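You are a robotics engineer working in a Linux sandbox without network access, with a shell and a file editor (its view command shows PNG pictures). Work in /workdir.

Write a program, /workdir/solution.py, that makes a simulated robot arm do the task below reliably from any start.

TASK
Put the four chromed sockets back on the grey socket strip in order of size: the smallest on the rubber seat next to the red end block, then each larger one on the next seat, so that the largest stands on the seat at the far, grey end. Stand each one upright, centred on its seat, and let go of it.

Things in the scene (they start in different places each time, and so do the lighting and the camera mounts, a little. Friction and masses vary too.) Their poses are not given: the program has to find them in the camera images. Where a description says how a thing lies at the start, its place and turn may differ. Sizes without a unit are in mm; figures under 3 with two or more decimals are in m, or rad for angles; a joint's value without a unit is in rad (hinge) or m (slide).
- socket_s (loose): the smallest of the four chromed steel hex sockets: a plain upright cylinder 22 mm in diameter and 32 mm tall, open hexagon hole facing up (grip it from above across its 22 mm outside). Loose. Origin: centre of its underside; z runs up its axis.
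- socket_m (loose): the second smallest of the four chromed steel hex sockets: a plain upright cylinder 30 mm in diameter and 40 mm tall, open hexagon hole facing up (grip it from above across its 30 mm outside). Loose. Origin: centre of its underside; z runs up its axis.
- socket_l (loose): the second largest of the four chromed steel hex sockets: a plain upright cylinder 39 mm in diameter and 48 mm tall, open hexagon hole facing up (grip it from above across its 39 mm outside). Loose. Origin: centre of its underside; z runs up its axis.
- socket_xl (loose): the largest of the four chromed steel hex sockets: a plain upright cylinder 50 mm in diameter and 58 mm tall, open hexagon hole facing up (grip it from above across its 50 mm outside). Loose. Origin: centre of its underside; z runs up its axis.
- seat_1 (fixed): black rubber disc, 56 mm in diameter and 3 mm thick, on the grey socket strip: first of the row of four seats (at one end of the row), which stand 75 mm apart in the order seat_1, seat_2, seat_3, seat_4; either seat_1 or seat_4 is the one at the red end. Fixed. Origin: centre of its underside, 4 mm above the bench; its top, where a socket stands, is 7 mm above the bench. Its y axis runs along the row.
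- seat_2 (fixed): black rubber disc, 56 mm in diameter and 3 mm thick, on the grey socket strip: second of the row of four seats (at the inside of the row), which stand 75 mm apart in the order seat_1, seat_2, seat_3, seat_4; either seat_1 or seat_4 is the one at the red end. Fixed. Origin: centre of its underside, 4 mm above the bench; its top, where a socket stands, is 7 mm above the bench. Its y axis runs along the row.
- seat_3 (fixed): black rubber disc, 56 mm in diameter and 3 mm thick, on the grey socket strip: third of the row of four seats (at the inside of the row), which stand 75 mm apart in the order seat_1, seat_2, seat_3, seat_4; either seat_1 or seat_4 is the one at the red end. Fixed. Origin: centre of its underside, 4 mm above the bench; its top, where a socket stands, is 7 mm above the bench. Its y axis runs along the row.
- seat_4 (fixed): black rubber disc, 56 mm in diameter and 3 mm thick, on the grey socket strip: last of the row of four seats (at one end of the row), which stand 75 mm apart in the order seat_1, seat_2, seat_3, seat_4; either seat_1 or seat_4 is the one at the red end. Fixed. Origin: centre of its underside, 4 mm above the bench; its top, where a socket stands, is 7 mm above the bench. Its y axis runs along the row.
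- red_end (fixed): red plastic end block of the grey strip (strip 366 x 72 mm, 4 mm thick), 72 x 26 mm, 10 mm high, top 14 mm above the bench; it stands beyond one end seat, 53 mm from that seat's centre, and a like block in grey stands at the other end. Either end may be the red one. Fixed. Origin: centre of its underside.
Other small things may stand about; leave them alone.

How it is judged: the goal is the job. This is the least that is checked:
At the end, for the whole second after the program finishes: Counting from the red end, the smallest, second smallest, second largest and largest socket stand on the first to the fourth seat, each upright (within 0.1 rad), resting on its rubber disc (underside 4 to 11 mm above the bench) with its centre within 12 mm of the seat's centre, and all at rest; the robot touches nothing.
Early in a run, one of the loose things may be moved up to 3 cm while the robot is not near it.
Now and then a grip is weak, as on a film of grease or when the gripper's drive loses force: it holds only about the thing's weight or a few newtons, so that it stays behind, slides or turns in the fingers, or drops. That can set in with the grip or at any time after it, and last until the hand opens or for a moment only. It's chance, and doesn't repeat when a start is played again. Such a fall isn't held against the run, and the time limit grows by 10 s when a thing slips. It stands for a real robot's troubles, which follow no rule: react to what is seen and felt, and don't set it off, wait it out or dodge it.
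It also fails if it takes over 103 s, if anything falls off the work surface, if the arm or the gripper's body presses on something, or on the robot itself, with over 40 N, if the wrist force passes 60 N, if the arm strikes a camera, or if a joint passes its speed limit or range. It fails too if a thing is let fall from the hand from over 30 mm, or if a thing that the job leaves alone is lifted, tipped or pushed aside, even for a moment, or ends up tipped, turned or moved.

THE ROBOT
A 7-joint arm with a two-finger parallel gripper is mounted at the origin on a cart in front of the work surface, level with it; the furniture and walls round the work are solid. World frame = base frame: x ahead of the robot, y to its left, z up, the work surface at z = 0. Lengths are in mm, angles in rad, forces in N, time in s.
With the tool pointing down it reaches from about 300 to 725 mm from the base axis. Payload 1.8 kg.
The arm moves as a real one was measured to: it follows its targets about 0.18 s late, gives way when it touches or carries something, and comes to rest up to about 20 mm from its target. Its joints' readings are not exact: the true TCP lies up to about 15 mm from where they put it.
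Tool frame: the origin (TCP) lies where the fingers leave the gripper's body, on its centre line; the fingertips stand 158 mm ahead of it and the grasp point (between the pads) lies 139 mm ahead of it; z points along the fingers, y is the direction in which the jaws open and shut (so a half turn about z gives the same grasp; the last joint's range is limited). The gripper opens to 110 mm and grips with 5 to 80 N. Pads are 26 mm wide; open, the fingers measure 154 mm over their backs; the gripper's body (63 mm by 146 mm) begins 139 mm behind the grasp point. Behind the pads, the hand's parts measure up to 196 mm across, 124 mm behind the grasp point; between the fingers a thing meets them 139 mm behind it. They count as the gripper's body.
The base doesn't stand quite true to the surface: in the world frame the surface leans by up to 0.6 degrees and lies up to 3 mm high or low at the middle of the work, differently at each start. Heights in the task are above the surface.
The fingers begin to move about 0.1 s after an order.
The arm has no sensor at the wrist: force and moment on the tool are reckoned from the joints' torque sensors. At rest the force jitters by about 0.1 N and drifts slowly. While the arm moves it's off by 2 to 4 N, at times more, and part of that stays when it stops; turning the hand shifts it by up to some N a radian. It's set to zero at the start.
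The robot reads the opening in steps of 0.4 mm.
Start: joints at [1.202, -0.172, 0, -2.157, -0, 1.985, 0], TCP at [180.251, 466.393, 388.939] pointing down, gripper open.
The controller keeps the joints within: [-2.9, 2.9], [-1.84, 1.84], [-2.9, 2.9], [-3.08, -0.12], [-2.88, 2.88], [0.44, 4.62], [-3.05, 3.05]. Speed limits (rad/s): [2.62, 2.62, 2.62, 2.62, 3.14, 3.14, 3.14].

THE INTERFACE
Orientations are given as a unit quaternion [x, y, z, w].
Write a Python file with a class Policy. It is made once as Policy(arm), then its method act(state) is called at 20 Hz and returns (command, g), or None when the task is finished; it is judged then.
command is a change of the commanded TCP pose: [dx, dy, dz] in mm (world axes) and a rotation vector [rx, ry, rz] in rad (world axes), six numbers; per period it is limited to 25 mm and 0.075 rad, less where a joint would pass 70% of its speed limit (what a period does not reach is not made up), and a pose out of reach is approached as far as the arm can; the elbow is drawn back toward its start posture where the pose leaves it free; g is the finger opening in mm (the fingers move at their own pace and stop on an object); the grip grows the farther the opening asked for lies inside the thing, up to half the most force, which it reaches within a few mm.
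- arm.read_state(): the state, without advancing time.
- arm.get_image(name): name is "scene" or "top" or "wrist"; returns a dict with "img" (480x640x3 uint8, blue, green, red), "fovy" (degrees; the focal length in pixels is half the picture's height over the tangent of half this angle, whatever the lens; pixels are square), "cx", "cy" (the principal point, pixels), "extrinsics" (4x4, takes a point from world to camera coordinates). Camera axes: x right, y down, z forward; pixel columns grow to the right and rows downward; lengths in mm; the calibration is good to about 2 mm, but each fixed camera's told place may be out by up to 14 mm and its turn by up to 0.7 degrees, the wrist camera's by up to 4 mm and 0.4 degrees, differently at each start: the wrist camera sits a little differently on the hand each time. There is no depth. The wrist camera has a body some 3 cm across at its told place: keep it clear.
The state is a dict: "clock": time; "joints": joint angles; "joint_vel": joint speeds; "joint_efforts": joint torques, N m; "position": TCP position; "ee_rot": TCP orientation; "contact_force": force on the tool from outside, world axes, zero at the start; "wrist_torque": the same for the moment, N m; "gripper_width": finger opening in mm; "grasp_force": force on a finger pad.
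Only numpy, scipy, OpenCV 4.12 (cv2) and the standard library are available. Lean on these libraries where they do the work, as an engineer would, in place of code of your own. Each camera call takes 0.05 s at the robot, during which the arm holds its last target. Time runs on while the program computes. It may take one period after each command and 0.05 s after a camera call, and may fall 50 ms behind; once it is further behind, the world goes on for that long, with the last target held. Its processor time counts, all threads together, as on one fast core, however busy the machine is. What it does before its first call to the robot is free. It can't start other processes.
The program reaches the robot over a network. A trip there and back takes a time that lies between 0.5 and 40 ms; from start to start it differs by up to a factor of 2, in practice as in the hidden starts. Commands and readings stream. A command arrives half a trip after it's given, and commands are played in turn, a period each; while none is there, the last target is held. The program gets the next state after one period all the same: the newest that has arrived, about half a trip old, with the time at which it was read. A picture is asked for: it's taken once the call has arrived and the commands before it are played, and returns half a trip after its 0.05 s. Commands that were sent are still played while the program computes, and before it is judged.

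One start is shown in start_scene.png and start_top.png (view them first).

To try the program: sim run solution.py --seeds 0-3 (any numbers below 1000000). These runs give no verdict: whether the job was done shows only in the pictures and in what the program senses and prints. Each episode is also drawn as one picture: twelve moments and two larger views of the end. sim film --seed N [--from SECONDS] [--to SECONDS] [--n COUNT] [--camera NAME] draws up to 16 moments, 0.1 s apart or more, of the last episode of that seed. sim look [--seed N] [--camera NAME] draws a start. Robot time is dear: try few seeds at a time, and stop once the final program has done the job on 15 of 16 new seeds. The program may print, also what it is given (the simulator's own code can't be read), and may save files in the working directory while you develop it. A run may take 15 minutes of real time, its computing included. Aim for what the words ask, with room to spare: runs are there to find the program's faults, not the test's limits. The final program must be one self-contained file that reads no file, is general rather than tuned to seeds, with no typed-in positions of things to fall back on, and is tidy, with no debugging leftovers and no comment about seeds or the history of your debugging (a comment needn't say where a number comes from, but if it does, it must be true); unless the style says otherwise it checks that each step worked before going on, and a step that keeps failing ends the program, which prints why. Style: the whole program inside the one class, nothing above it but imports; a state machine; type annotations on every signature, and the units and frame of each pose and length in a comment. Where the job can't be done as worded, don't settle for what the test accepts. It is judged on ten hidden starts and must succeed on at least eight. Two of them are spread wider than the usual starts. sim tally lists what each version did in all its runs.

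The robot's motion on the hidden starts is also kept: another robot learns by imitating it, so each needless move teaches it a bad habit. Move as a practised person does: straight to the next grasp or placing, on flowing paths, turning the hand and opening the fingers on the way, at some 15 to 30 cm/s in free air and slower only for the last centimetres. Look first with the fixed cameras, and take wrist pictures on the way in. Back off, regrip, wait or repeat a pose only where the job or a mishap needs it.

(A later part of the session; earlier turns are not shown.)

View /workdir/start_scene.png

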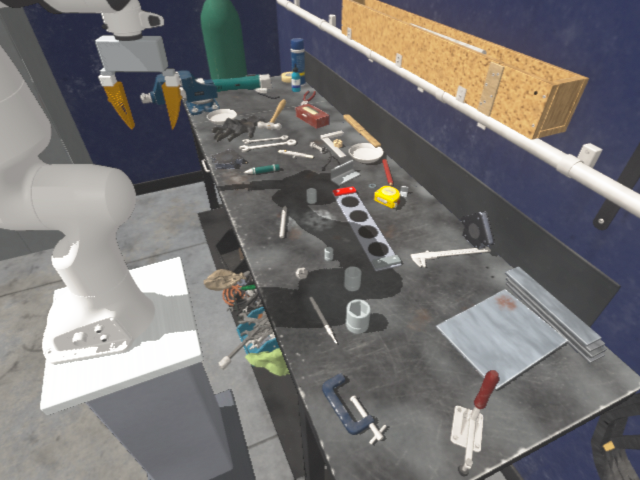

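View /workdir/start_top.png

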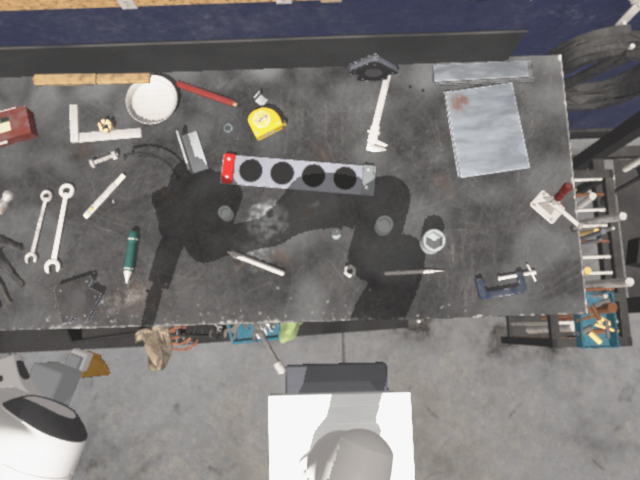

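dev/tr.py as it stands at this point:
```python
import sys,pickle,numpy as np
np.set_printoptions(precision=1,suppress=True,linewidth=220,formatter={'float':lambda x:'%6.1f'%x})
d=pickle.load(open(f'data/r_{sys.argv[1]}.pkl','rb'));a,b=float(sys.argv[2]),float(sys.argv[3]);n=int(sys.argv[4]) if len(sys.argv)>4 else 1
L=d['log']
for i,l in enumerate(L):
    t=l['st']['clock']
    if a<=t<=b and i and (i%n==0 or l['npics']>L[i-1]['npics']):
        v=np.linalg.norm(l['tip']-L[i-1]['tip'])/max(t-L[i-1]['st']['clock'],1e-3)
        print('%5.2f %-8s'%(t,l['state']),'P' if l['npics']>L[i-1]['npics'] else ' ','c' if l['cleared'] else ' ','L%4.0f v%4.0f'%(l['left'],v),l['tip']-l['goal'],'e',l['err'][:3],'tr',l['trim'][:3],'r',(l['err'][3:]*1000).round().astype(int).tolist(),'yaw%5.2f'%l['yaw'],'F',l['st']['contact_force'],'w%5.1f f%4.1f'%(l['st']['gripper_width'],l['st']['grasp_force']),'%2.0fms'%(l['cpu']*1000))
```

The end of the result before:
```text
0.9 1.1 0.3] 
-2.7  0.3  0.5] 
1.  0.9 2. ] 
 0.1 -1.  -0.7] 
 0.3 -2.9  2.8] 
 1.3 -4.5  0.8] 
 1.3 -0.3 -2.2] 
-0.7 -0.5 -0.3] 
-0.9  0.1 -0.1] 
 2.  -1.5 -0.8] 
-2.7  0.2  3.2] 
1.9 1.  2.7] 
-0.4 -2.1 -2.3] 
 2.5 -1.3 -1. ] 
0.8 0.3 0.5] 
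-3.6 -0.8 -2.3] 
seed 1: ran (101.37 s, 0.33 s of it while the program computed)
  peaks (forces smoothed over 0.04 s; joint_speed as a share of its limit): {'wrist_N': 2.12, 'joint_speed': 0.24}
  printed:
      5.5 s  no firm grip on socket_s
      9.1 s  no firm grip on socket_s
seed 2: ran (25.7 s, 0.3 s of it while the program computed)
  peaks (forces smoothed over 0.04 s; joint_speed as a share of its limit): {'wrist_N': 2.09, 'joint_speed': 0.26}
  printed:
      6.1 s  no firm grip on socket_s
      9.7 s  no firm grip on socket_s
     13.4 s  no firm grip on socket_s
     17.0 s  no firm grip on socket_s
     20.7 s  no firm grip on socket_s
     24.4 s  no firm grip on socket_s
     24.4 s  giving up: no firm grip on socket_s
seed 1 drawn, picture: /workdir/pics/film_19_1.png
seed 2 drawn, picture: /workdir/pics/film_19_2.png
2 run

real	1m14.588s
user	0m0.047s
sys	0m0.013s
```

```bash
cd /workdir; python3 dev/tr.py 1 0 6.2 2; python3 dev/tr.py 1 9 16 5;  python3 dev/tr.py 2 4.8 6.3
```

```text
 0.59 _reach       L 618 v   0 [-263.5  454.7  211.4] e [   0.1   -0.1    1.5] tr [   0.0   -0.0    0.3] r [8, -3, -10] yaw 1.15 F [  -0.1    0.0    0.0] w110.4 f 0.0  0ms
 0.69 _reach       L 602 v   0 [-263.5  454.7  211.4] e [   0.1   -0.1    1.8] tr [   0.0   -0.0    0.5] r [8, -3, -11] yaw 1.11 F [  -0.3   -0.1   -0.2] w107.0 f 0.0  0ms
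 0.79 _reach       L 577 v  25 [-262.7  455.2  212.6] e [   0.3   -2.5    7.4] tr [   0.0   -0.2    1.0] r [6, -2, -24] yaw 1.07 F [  -1.4    1.3   -1.4] w 74.5 f 0.0  1ms
 0.89 _reach       L 550 v  86 [-258.9  452.7  217.5] e [   1.9   -9.2   12.8] tr [   0.2   -0.8    1.7] r [3, -2, -32] yaw 1.03 F [  -1.3    3.3   -0.7] w 52.9 f 0.0  0ms
 0.99 _reach       L 523 v 188 [-249.5  442.0  225.4] e [   3.7  -17.7    8.6] tr [   0.6   -1.5    2.3] r [3, -5, -36] yaw 0.99 F [  -1.1    3.7    0.8] w 50.3 f 0.0  0ms
 1.09 _reach       L 496 v 274 [-233.2  423.8  231.5] e [   0.6  -22.5   -0.7] tr [   0.7   -2.1    2.5] r [0, -6, -32] yaw 0.95 F [  -0.3    1.4    1.0] w 49.9 f 0.0  0ms
 1.19 _reach       L 469 v 323 [-214.6  398.7  231.6] e [  -4.8  -20.1   -7.2] tr [   0.4   -2.8    1.9] r [0, -6, -20] yaw 0.91 F [  -0.2    1.8    2.0] w 49.9 f 0.0  0ms
 1.29 _reach       L 442 v 336 [-200.5  369.1  225.4] e [  -6.0  -12.8   -9.0] tr [  -0.3   -3.4    1.3] r [9, -12, -10] yaw 0.89 F [  -0.1    0.8    2.3] w 49.9 f 0.0  0ms
 1.39 _reach       L 415 v 306 [-190.5  341.2  214.6] e [  -3.1   -7.1   -6.9] tr [  -0.7   -4.0    0.7] r [18, -18, -7] yaw 0.88 F [  -0.3   -0.1    1.9] w 49.9 f 0.0  0ms
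 1.49 _reach       L 388 v 285 [-181.4  316.7  202.4] e [   0.5   -4.5   -3.9] tr [  -0.7   -4.6    0.2] r [22, -19, 2] yaw 0.88 F [  -1.1   -0.2    1.3] w 49.9 f 0.0  0ms
 1.59 _reach       L 361 v 278 [-170.9  293.6  190.6] e [   2.7   -3.3   -1.6] tr [  -0.5   -5.0   -0.1] r [24, -19, 10] yaw 0.88 F [  -0.8    1.1   -1.5] w 49.9 f 0.0  0ms
 1.69 _reach       L 334 v 281 [-158.3  270.9  180.1] e [   2.7   -2.4   -0.8] tr [  -0.2   -5.2   -0.2] r [22, -18, 15] yaw 0.88 F [  -0.7    0.7    0.3] w 49.9 f 0.0  0ms
 1.79 _reach       L 307 v 282 [-144.4  248.2  170.8] e [   1.4   -1.5   -1.3] tr [   0.0   -5.4   -0.3] r [19, -18, 18] yaw 0.87 F [  -2.7    1.5   -0.3] w 49.9 f 0.0  0ms
 1.89 _reach       L 280 v 277 [-130.6  225.8  161.7] e [   0.3   -0.8   -2.1] tr [   0.1   -5.5   -0.5] r [15, -17, 19] yaw 0.87 F [  -0.7   -0.4    0.8] w 49.9 f 0.0  0ms
 1.99 _reach       L 253 v 270 [-117.9  203.8  152.2] e [   0.1   -0.5   -2.5] tr [   0.1   -5.6   -0.7] r [12, -16, 19] yaw 0.87 F [  -1.1    0.6    1.7] w 49.9 f 0.0  0ms
 2.09 _reach       L 226 v 262 [-106.4  182.0  142.5] e [   1.3   -0.5   -2.5] tr [   0.2   -5.6   -1.0] r [8, -14, 19] yaw 0.87 F [  -0.9    0.5   -1.4] w 49.9 f 0.0  0ms
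 2.19 _reach       L 199 v 256 [ -95.9  160.4  133.3] e [   3.4   -0.7   -3.1] tr [   0.5   -5.7   -1.3] r [2, -12, 17] yaw 0.87 F [  -0.9    0.4   -1.5] w 49.9 f 0.0  0ms
 2.29 _reach       L 172 v 255 [ -85.0  139.0  124.9] e [   5.1   -1.2   -4.0] tr [   1.0   -5.8   -1.7] r [-5, -9, 16] yaw 0.87 F [  -1.8    1.9   -0.5] w 49.9 f 0.0  0ms
 2.39 _reach   P   L 145 v 259 [ -89.1  139.9  110.0] e [   5.9   -1.9   -4.8] tr [   1.6   -6.0   -2.2] r [-12, -5, 15] yaw 0.87 F [  -0.3    1.6   -0.1] w 49.9 f 0.0 12ms
 2.58 _reach       L 118 v 227 [ -68.8  102.2   92.8] e [   9.4   -5.4   -2.6] tr [   2.2   -6.5   -2.6] r [-19, -2, 15] yaw 0.87 F [  -0.3   -0.9   -1.0] w 49.9 f 0.0  0ms
 2.67 _reach   P   L  91 v 169 [ -62.0   88.4   85.9] e [  12.9   -6.8    1.3] tr [   2.9   -7.1   -2.6] r [-16, -4, 14] yaw 0.87 F [  -2.1    1.3   -1.4] w 49.9 f 0.0 11ms
 2.85 _reach       L  66 v 291 [ -39.8   50.3   80.6] e [  15.5   -8.9    1.7] tr [   3.6   -7.8   -2.3] r [-9, 0, 4] yaw 0.87 F [  -0.6   -1.3    0.2] w 49.9 f 0.0  0ms
 2.95 _reach   P   L  47 v 240 [ -26.5   29.9   80.1] e [  14.3   -6.2   -2.4] tr [   4.3   -8.6   -2.5] r [-8, 2, 5] yaw 0.87 F [  -2.9    0.3    1.0] w 49.9 f 0.0 13ms
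 3.12 _reach       L  34 v 200 [  -6.4    0.5   68.6] e [   5.0    4.4  -13.8] tr [   5.2   -8.1   -3.5] r [-18, 12, 6] yaw 0.87 F [   0.4   -0.8   -0.4] w 49.9 f 0.0  0ms
 3.23 _reach       L  27 v 149 [  -2.3   -7.3   55.7] e [   1.8    9.6  -12.2] tr [   5.8   -6.9   -4.7] r [-13, 9, 9] yaw 0.87 F [  -0.4   -0.5    1.1] w 49.9 f 0.0  0ms
 3.33 _reach       L  25 v 149 [  -0.1   -7.5   41.0] e [  -0.2    8.8   -5.1] tr [   5.8   -5.3   -6.2] r [-9, 5, 9] yaw 0.87 F [  -1.8   -0.2    0.5] w 49.9 f 0.0  0ms
 3.42 _reach       L  25 v 131 [   0.3   -5.2   27.5] e [  -0.4    5.7    0.4] tr [   5.7   -3.5   -6.6] r [1, -1, 7] yaw 0.87 F [  -1.3    1.4   -0.4] w 49.9 f 0.0  0ms
 3.52 _reach     c L  23 v  89 [  -0.8   -2.9   17.8] e [   0.7    3.1    7.5] tr [   5.8   -2.5   -5.2] r [10, -9, 2] yaw 0.87 F [   1.5    2.1   -1.7] w 49.9 f 0.0  0ms
 3.62 _reach     c L  14 v  34 [  -2.3   -1.4   13.6] e [   2.2    1.5   11.4] tr [   6.1   -2.2   -4.1] r [15, -15, -3] yaw 0.87 F [   0.4    1.2   -2.3] w 49.9 f 0.0  1ms
 3.73 _reach     c L   6 v  14 [  -1.7   -1.1   13.9] e [   1.6    1.2   10.0] tr [   6.5   -1.9   -3.0] r [15, -14, -4] yaw 0.87 F [  -0.0    1.5   -1.7] w 49.9 f 0.0  0ms
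 3.83 _reach     c L   1 v  18 [   0.0   -1.3   14.1] e [  -0.0    1.4    1.9] tr [   6.6   -1.6   -2.1] r [10, -10, 1] yaw 0.87 F [  -1.1    2.2   -2.6] w 49.9 f 0.0  0ms
 3.92 _reach     c L  -0 v  29 [   2.1   -1.6   12.6] e [  -2.1    1.6   -5.5] tr [   6.1   -1.2   -3.2] r [5, -5, 3] yaw 0.87 F [  -0.8    1.1    0.7] w 49.9 f 0.0  0ms
 4.03 _reach     c L  -0 v  48 [   3.4   -1.9    8.6] e [  -3.4    1.9   -6.8] tr [   5.2   -0.6   -4.9] r [2, -2, 4] yaw 0.87 F [  -2.6    0.5    0.1] w 49.9 f 0.0  0ms
 4.12 _reach     c L  -0 v  65 [   3.2   -1.8    2.4] e [  -3.2    1.8   -2.4] tr [   4.3   -0.1   -6.0] r [3, -1, 4] yaw 0.87 F [  -0.7    0.1   -0.9] w 49.9 f 0.0  1ms
 4.22 _reach     c L  -0 v  59 [   1.4   -1.5   -3.6] e [  -1.4    1.5    3.6] tr [   3.7    0.3   -5.3] r [5, -4, 3] yaw 0.87 F [  -1.0   -0.1   -1.3] w 49.9 f 0.0  0ms
 4.33 _reach     c L  -0 v  31 [  -0.4   -1.1   -7.0] e [   0.4    1.1    7.0] tr [   3.7    0.7   -3.7] r [7, -8, 1] yaw 0.87 F [  -2.3    1.0   -0.8] w 49.9 f 0.0  0ms
 4.42 _reach     c L  -0 v   5 [  -0.6   -0.5   -7.4] e [   0.6    0.5    7.4] tr [   3.9    0.8   -2.0] r [6, -9, 0] yaw 0.87 F [  -2.9    0.6   -1.0] w 49.9 f 0.0  0ms
 4.53 _grip      c L  -0 v   4 [  -0.4   -0.4   -7.1] e [   0.4    0.4    7.1] tr [   4.0    0.9   -1.1] r [5, -8, 1] yaw 0.87 F [  -2.6    0.3   -1.6] w 49.9 f 0.0  0ms
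 4.62 _grip      c L  -0 v  12 [   0.2   -0.4   -6.3] e [  -0.2    0.4    6.3] tr [   4.0    0.9   -1.1] r [4, -6, 2] yaw 0.87 F [  -2.7   -0.1   -0.8] w 49.9 f 0.0  0ms
 4.72 _grip      c L  -0 v  16 [   1.1   -0.4   -5.1] e [  -1.1    0.4    5.1] tr [   4.0    0.9   -1.1] r [2, -3, 3] yaw 0.87 F [  -2.7    0.6   -1.2] w 32.9 f 0.0  0ms
 4.83 _grip      c L  -0 v  10 [   1.7   -0.3   -4.1] e [  -1.7    0.3    4.1] tr [   4.0    0.9   -1.1] r [1, -1, 3] yaw 0.87 F [  -1.7    0.8   -0.4] w 18.5 f40.0  0ms
 4.92 _grip      c L  -0 v   2 [   1.8   -0.1   -4.0] e [  -1.8    0.1    4.0] tr [   4.0    0.9   -1.1] r [0, -1, 4] yaw 0.87 F [  -1.9    0.3   -0.5] w 18.5 f40.0  1ms
 5.03 _grip      c L  -0 v   2 [   1.8    0.0   -4.1] e [  -1.8   -0.0    4.1] tr [   4.0    0.9   -1.1] r [0, -1, 4] yaw 0.87 F [  -1.6    0.1   -0.3] w 18.5 f40.0  0ms
 5.12 _grip      c L  -0 v   2 [   1.7    0.2   -4.2] e [  -1.7   -0.2    4.2] tr [   4.0    0.9   -1.1] r [-1, -1, 4] yaw 0.87 F [  -1.5    0.3    0.2] w 18.5 f40.0  0ms
 5.22 _grip      c L  -0 v   1 [   1.7    0.2   -4.2] e [  -1.7   -0.2    4.2] tr [   4.0    0.9   -1.1] r [-1, -1, 4] yaw 0.87 F [  -1.5    0.6    0.2] w 18.5 f40.0  0ms
 5.33 _grip      c L  -0 v   1 [   1.6    0.3   -4.3] e [  -1.6   -0.3    4.3] tr [   4.0    0.9   -1.1] r [-2, -2, 4] yaw 0.87 F [  -1.5    0.8    0.3] w 18.5 f40.0  0ms
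 5.42 _grip      c L  -0 v   1 [   1.6    0.3   -4.4] e [  -1.6   -0.3    4.4] tr [   4.0    0.9   -1.1] r [-2, -2, 4] yaw 0.87 F [  -1.5    0.6    0.6] w 18.5 f40.0  0ms
 5.53 _search    c L 115 v   1 [  -0.0    0.0 -120.4] e [   0.0   -0.0    0.0] tr [   4.0    0.9   -1.1] r [-2, -2, 4] yaw 0.87 F [  -1.6    0.5    0.6] w 18.5 f40.0  0ms
 5.62 _search    c L 102 v   2 [  -0.0    0.2 -120.4] e [   0.0   -0.2    0.1] tr [   4.0    0.9   -1.1] r [-3, -2, 4] yaw 0.87 F [  -2.0    0.4    0.7] w 21.5 f 0.5  0ms
 5.72 _search    c L  81 v   5 [  -0.0    0.6 -120.4] e [   0.0   -0.6    4.2] tr [   4.0    0.8   -0.8] r [-3, -2, 4] yaw 0.87 F [  -2.1    0.4    0.8] w 37.4 f 0.0  0ms
 5.83 _search    c L  58 v  52 [   2.1    1.3 -117.6] e [  -2.1   -1.3   13.0] tr [   3.8    0.7   -0.1] r [-5, 4, 3] yaw 0.87 F [  -1.8   -0.4   -1.5] w 39.7 f 0.0  0ms
 5.92 _search    c L  38 v 129 [   4.2    2.0 -107.3] e [  -4.2   -2.0   21.8] tr [   3.3    0.4    0.7] r [-7, 5, -2] yaw 0.87 F [  -2.6    2.0   -2.4] w 40.1 f 0.0  0ms
 6.03 _search    c L  23 v 223 [   5.9    2.5  -87.2] e [  -5.9   -2.5   25.0] tr [   2.5    0.1    1.6] r [-10, 2, -10] yaw 0.87 F [   0.3   -0.6   -1.8] w 40.1 f 0.0  1ms
 6.12 _search    c L  12 v 260 [   7.5    2.7  -61.7] e [  -7.5   -2.7   19.6] tr [   1.5   -0.4    2.7] r [-14, 5, -16] yaw 0.87 F [  -1.2    0.6   -0.9] w 40.1 f 0.0  0ms
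 9.04 _grip      c L  -0 v   2 [   3.4   -0.6   -0.5] e [  -3.4    0.6    0.5] tr [   4.8    0.2    3.7] r [4, 2, 2] yaw 0.87 F [  -2.0    0.1   -0.5] w 18.5 f40.0  0ms
 9.29 _search    c L 100 v   0 [  -0.0   -0.1 -118.8] e [   0.0    0.1    0.0] tr [   4.8    0.2    3.7] r [4, 2, 2] yaw 0.87 F [  -1.9    0.4   -0.1] w 21.5 f 0.5  0ms
 9.54 _search    c L  46 v  97 [   4.7   -0.6 -108.7] e [  -4.7    0.6   14.3] tr [   4.1    0.4    5.0] r [2, 8, 3] yaw 0.87 F [  -1.6    1.1   -1.8] w 40.1 f 0.0  0ms
 9.79 _search    c L  11 v 261 [   7.7    1.5  -54.7] e [  -7.7   -1.5   13.7] tr [   1.8    0.1    7.4] r [-7, 5, 3] yaw 0.87 F [  -2.2   -1.0   -0.8] w 40.1 f 0.0  0ms
10.04 _reach   P   L 119 v 139 [   5.1    5.6  114.0] e [  -4.8   -2.2   -3.7] tr [  -1.4   -1.1    8.1] r [-13, 20, 5] yaw 0.87 F [  -0.4   -0.5    1.6] w 40.1 f 0.0 26ms
10.18 _reach   P   L 115 v  78 [   2.5    5.5  124.0] e [  -2.2   -2.0   -6.4] tr [  -1.7   -1.3    7.5] r [-14, 24, 6] yaw 0.87 F [   0.5   -0.4    1.2] w 40.1 f 0.0 11ms
10.40 _reach   P   L  93 v  13 [   1.5    4.3  124.4] e [  -1.4   -3.4   -9.5] tr [  -2.0   -2.1    6.2] r [-14, 22, 8] yaw 0.87 F [   0.2   -0.6    0.3] w 43.1 f 0.0 11ms
10.53 _reach       L  82 v  48 [  -1.4    2.8  119.4] e [   1.5   -2.2  -10.6] tr [  -1.9   -2.3    5.8] r [-14, 11, 8] yaw 0.87 F [  -0.3    1.2    1.0] w 49.5 f 0.0  0ms
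10.68 _reach   P   L  49 v 100 [  -4.2    0.8  106.5] e [   4.2   -1.0  -19.0] tr [  -1.2   -2.5    4.7] r [-14, -1, 9] yaw 0.87 F [  -1.1   -0.6    1.0] w 49.9 f 0.0 12ms
10.86 _reach       L  35 v 191 [  -1.9   -0.0   75.6] e [   1.9   -0.4  -20.2] tr [  -0.9   -2.6    3.8] r [-9, 2, 8] yaw 0.87 F [   0.3    1.7    0.0] w 49.9 f 0.0  0ms
11.11 _reach       L  25 v 129 [  -2.6    0.1   38.1] e [   2.6   -0.2   -5.9] tr [   0.7   -2.7    0.1] r [-4, -8, 5] yaw 0.87 F [  -1.1    0.4   -2.2] w 49.9 f 0.0  0ms
11.36 _reach       L  25 v  28 [  -2.4   -0.0   20.7] e [   2.4    0.0    4.3] tr [   2.6   -2.8    0.5] r [-1, -13, 3] yaw 0.87 F [  -0.1   -0.6   -1.0] w 49.9 f 0.0  1ms
11.61 _reach       L  25 v  10 [  -1.5    0.1   21.1] e [   1.5   -0.1    3.9] tr [   4.1   -2.8    3.9] r [-1, -11, 3] yaw 0.87 F [  -0.2   -0.4   -0.3] w 49.9 f 0.0  0ms
11.86 _reach       L  25 v  14 [   0.6    0.1   24.1] e [  -0.6   -0.1    0.9] tr [   4.2   -2.9    5.5] r [-1, -4, 3] yaw 0.87 F [  -1.2   -1.7   -1.0] w 49.9 f 0.0  0ms
12.11 _reach       L  25 v   1 [   1.5   -0.1   25.5] e [  -1.5    0.1   -0.5] tr [   3.3   -2.9    5.3] r [-1, -1, 2] yaw 0.87 F [  -0.7   -1.8   -0.8] w 49.9 f 0.0  1ms
12.36 _reach       L  25 v   0 [   1.5   -0.1   25.5] e [  -1.5    0.1   -0.5] tr [   2.2   -2.7    5.0] r [-1, -1, 2] yaw 0.87 F [  -0.8   -1.8   -0.6] w 49.9 f 0.0  0ms
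12.61 _reach       L  25 v   0 [   1.5   -0.0   25.5] e [  -1.5    0.1   -0.5] tr [   1.1   -2.7    4.6] r [0, -1, 1] yaw 0.87 F [  -1.0   -1.5   -0.1] w 49.9 f 0.0  0ms
12.86 _reach       L  25 v   2 [   1.3   -0.1   25.4] e [  -1.3    0.1   -0.4] tr [   0.0   -2.6    4.2] r [0, -1, 1] yaw 0.87 F [  -1.0   -1.3    0.1] w 49.9 f 0.0  0ms
13.11 _reach       L  25 v   5 [   0.3   -0.0   24.8] e [  -0.3    0.0    0.2] tr [  -0.6   -2.6    4.2] r [0, -3, 1] yaw 0.87 F [  -0.7   -1.4    0.2] w 49.9 f 0.0  0ms
13.36 _reach       L  25 v   2 [   0.1    0.1   24.7] e [  -0.1   -0.0    0.3] tr [  -0.6   -2.6    4.5] r [0, -3, 0] yaw 0.87 F [  -0.8   -1.5    0.6] w 49.9 f 0.0  0ms
13.61 _reach       L  25 v   1 [   0.2   -0.0   25.1] e [  -0.2    0.0   -0.1] tr [  -0.7   -2.6    4.5] r [0, -2, 0] yaw 0.87 F [  -0.6   -1.1    0.7] w 49.9 f 0.0  0ms
13.86 _reach       L  25 v   1 [  -0.2    0.0   25.1] e [   0.2   -0.0   -0.1] tr [  -0.7   -2.6    4.4] r [0, -2, 0] yaw 0.87 F [  -0.5   -0.5    0.1] w 49.9 f 0.0  1ms
14.11 _reach       L  25 v   1 [  -0.1    0.0   25.0] e [   0.1   -0.0    0.0] tr [  -0.5   -2.6    4.4] r [0, -1, 0] yaw 0.87 F [  -0.6   -0.4    0.1] w 49.9 f 0.0  1ms
14.36 _reach       L  25 v   0 [   0.0   -0.0   25.0] e [  -0.0    0.0   -0.0] tr [  -0.5   -2.6    4.4] r [0, -1, 0] yaw 0.87 F [  -0.8   -0.3    0.1] w 49.9 f 0.0  0ms
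14.61 _reach       L  25 v   0 [  -0.0    0.0   24.9] e [   0.0    0.0    0.1] tr [  -0.5   -2.6    4.4] r [0, 0, 0] yaw 0.87 F [  -0.7   -0.1   -0.1] w 49.9 f 0.0  0ms
14.86 _reach       L  25 v   0 [  -0.0    0.0   25.0] e [   0.0   -0.0    0.0] tr [  -0.5   -2.6    4.4] r [0, 0, 0] yaw 0.87 F [  -0.7    0.1   -0.0] w 49.9 f 0.0  0ms
15.11 _reach       L  25 v   0 [   0.0   -0.0   25.0] e [  -0.0    0.0   -0.0] tr [  -0.5   -2.6    4.4] r [0, 0, 0] yaw 0.87 F [  -0.9   -0.2    0.0] w 49.9 f 0.0  0ms
15.36 _reach       L  25 v   0 [  -0.0   -0.0   25.0] e [   0.0    0.0    0.0] tr [  -0.5   -2.6    4.4] r [0, 0, 0] yaw 0.87 F [  -0.8   -0.1   -0.1] w 49.9 f 0.0  0ms
15.61 _reach       L  25 v   0 [  -0.0   -0.0   25.0] e [   0.0    0.0    0.0] tr [  -0.5   -2.6    4.4] r [0, 0, 0] yaw 0.87 F [  -0.8   -0.1   -0.1] w 49.9 f 0.0  0ms
15.86 _reach       L  25 v   0 [  -0.0   -0.0   25.0] e [   0.0    0.0    0.0] tr [  -0.5   -2.6    4.4] r [0, 0, 0] yaw 0.87 F [  -1.0   -0.1   -0.2] w 49.9 f 0.0  0ms
 4.82 _reach     c L  -0 v   8 [   0.9   -4.5   -9.1] e [  -0.9    4.5    9.1] tr [   4.2   -4.1   -1.1] r [2, -20, 11] yaw 0.33 F [   0.7   -1.9   -0.0] w 49.9 f 0.0  0ms
 4.87 _reach     c L  -0 v  10 [   1.2   -4.7   -8.8] e [  -1.2    4.7    8.8] tr [   4.0   -3.4   -0.3] r [0, -18, 12] yaw 0.33 F [   0.6   -2.1   -0.0] w 49.9 f 0.0  0ms
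 4.92 _reach     c L  -0 v  19 [   1.8   -4.4   -8.1] e [  -1.8    4.4    8.1] tr [   3.8   -2.8    0.6] r [-2, -15, 13] yaw 0.33 F [   0.2   -2.3   -0.1] w 49.9 f 0.0  0ms
 4.97 _reach     c L  -0 v  27 [   2.7   -4.0   -7.2] e [  -2.7    4.0    7.2] tr [   3.4   -2.2    1.4] r [-3, -12, 13] yaw 0.33 F [  -0.4   -2.4   -0.2] w 49.9 f 0.0  0ms
 5.02 _reach     c L  -0 v  30 [   3.6   -3.6   -6.1] e [  -3.6    3.6    6.1] tr [   2.9   -1.7    2.3] r [-4, -9, 11] yaw 0.33 F [  -0.2   -0.7   -0.9] w 49.9 f 0.0  0ms
 5.07 _reach     c L  -0 v  30 [   4.4   -3.0   -4.9] e [  -4.4    3.0    4.9] tr [   2.2   -1.3    3.0] r [-5, -7, 9] yaw 0.33 F [  -0.6   -1.8   -0.7] w 49.9 f 0.0  0ms
 5.12 _grip      c L  -0 v  27 [   4.8   -2.4   -3.8] e [  -4.8    2.4    3.8] tr [   2.2   -1.3    3.0] r [-6, -5, 6] yaw 0.33 F [  -0.5   -1.9   -1.0] w 49.9 f 0.0  0ms
 5.17 _grip      c L  -0 v  24 [   4.7   -1.8   -2.8] e [  -4.7    1.8    2.8] tr [   2.2   -1.3    3.0] r [-6, -3, 3] yaw 0.33 F [  -0.1   -2.1   -0.4] w 49.9 f 0.0  0ms
 5.22 _grip      c L  -0 v  24 [   4.3   -1.3   -1.8] e [  -4.3    1.3    1.8] tr [   2.2   -1.3    3.0] r [-7, -2, 1] yaw 0.33 F [  -1.2   -2.5    0.2] w 49.9 f 0.0  0ms
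 5.27 _grip      c L  -0 v  23 [   3.6   -0.8   -1.1] e [  -3.6    0.8    1.1] tr [   2.2   -1.3    3.0] r [-8, -1, -1] yaw 0.33 F [  -1.1   -2.5   -0.0] w 46.9 f 0.0  0ms
 5.32 _grip      c L  -0 v  19 [   2.9   -0.5   -0.5] e [  -2.9    0.5    0.5] tr [   2.2   -1.3    3.0] r [-9, 0, -3] yaw 0.33 F [  -1.3   -1.8    0.0] w 32.9 f 0.0  0ms
 5.37 _grip      c L  -0 v  14 [   2.2   -0.3   -0.3] e [  -2.2    0.3    0.3] tr [   2.2   -1.3    3.0] r [-10, 1, -3] yaw 0.33 F [  -1.9   -1.3    0.5] w 19.7 f 7.9  0ms
 5.42 _grip      c L  -0 v  10 [   1.7   -0.2   -0.3] e [  -1.7    0.2    0.3] tr [   2.2   -1.3    3.0] r [-10, 2, -4] yaw 0.33 F [  -2.3   -1.3    0.7] w 18.1 f40.0  0ms
 5.47 _grip      c L  -0 v   3 [   1.6   -0.2   -0.3] e [  -1.6    0.2    0.3] tr [   2.2   -1.3    3.0] r [-11, 2, -4] yaw 0.33 F [  -2.3   -1.5    1.4] w 18.1 f40.0  0ms
 5.52 _grip      c L  -0 v   1 [   1.6   -0.2   -0.4] e [  -1.6    0.2    0.4] tr [   2.2   -1.3    3.0] r [-11, 3, -5] yaw 0.33 F [  -2.6   -1.2    2.6] w 18.1 f40.0  0ms
 5.57 _grip      c L  -0 v   1 [   1.7   -0.2   -0.3] e [  -1.7    0.2    0.3] tr [   2.2   -1.3    3.0] r [-12, 3, -6] yaw 0.33 F [  -2.6   -1.3    2.2] w 18.1 f40.0  0ms
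 5.62 _grip      c L  -0 v   1 [   1.7   -0.2   -0.4] e [  -1.7    0.2    0.4] tr [   2.2   -1.3    3.0] r [-12, 3, -7] yaw 0.33 F [  -2.7   -1.4    2.4] w 18.1 f40.0  0ms
 5.67 _grip      c L  -0 v   1 [   1.7   -0.2   -0.4] e [  -1.7    0.2    0.4] tr [   2.2   -1.3    3.0] r [-12, 4, -9] yaw 0.33 F [  -2.5   -1.4    2.4] w 18.1 f40.0  0ms
 5.72 _grip      c L  -0 v   1 [   1.8   -0.3   -0.4] e [  -1.8    0.3    0.4] tr [   2.2   -1.3    3.0] r [-13, 4, -10] yaw 0.33 F [  -2.4   -1.7    2.6] w 18.1 f40.0  1ms
 5.77 _grip      c L  -0 v   1 [   1.8   -0.3   -0.4] e [  -1.8    0.3    0.4] tr [   2.2   -1.3    3.0] r [-13, 4, -11] yaw 0.33 F [  -2.4   -1.9    2.7] w 18.1 f40.0  0ms
 5.82 _grip      c L  -0 v   0 [   1.8   -0.3   -0.4] e [  -1.8    0.3    0.4] tr [   2.2   -1.3    3.0] r [-13, 4, -12] yaw 0.33 F [  -2.5   -1.7    2.8] w 18.1 f40.0  0ms
 5.87 _grip      c L  -0 v   0 [   1.8   -0.3   -0.4] e [  -1.8    0.3    0.4] tr [   2.2   -1.3    3.0] r [-13, 5, -14] yaw 0.33 F [  -2.5   -1.9    3.0] w 18.1 f40.0  0ms
 5.92 _grip      c L  -0 v   0 [   1.9   -0.3   -0.4] e [  -1.9    0.3    0.4] tr [   2.2   -1.3    3.0] r [-14, 5, -15] yaw 0.33 F [  -2.8   -1.5    2.9] w 18.1 f40.0  0ms
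 5.97 _grip      c L  -0 v   0 [   1.9   -0.3   -0.4] e [  -1.9    0.3    0.4] tr [   2.2   -1.3    3.0] r [-14, 5, -16] yaw 0.33 F [  -2.6   -1.4    3.0] w 18.1 f40.0  0ms
 6.02 _grip      c L  -0 v   0 [   1.9   -0.3   -0.4] e [  -1.9    0.3    0.4] tr [   2.2   -1.3    3.0] r [-14, 5, -17] yaw 0.33 F [  -2.6   -1.4    2.8] w 18.1 f40.0  0ms
 6.07 _search    c L 115 v   0 [   0.0    0.0 -116.4] e [   0.0    0.0    0.0] tr [   2.2   -1.3    3.0] r [-14, 5, -18] yaw 0.33 F [  -2.6   -1.4    2.8] w 18.1 f40.0  0ms
 6.12 _search    c L 111 v   0 [   0.0   -0.0 -116.4] e [  -0.0    0.0   -0.0] tr [   2.2   -1.3    3.0] r [-15, 5, -18] yaw 0.33 F [  -2.5   -1.2    2.8] w 18.1 f40.0  0ms
 6.17 _search    c L 105 v   0 [   0.0   -0.0 -116.4] e [  -0.0    0.0    0.0] tr [   2.2   -1.3    3.0] r [-15, 5, -19] yaw 0.33 F [  -2.4   -1.3    2.7] w 18.1 f40.0  0ms
 6.22 _search    c L  98 v   2 [   0.1    0.0 -116.4] e [  -0.1   -0.0   -0.0] tr [   2.2   -1.3    3.0] r [-15, 5, -19] yaw 0.33 F [  -1.9   -1.5    1.4] w 21.2 f 0.7  0ms
 6.27 _search    c L  88 v   5 [   0.2    0.2 -116.4] e [  -0.2   -0.2    1.1] tr [   2.2   -1.3    3.1] r [-15, 5, -18] yaw 0.33 F [  -1.6   -1.9    0.6] w 32.5 f 0.0  0ms
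```

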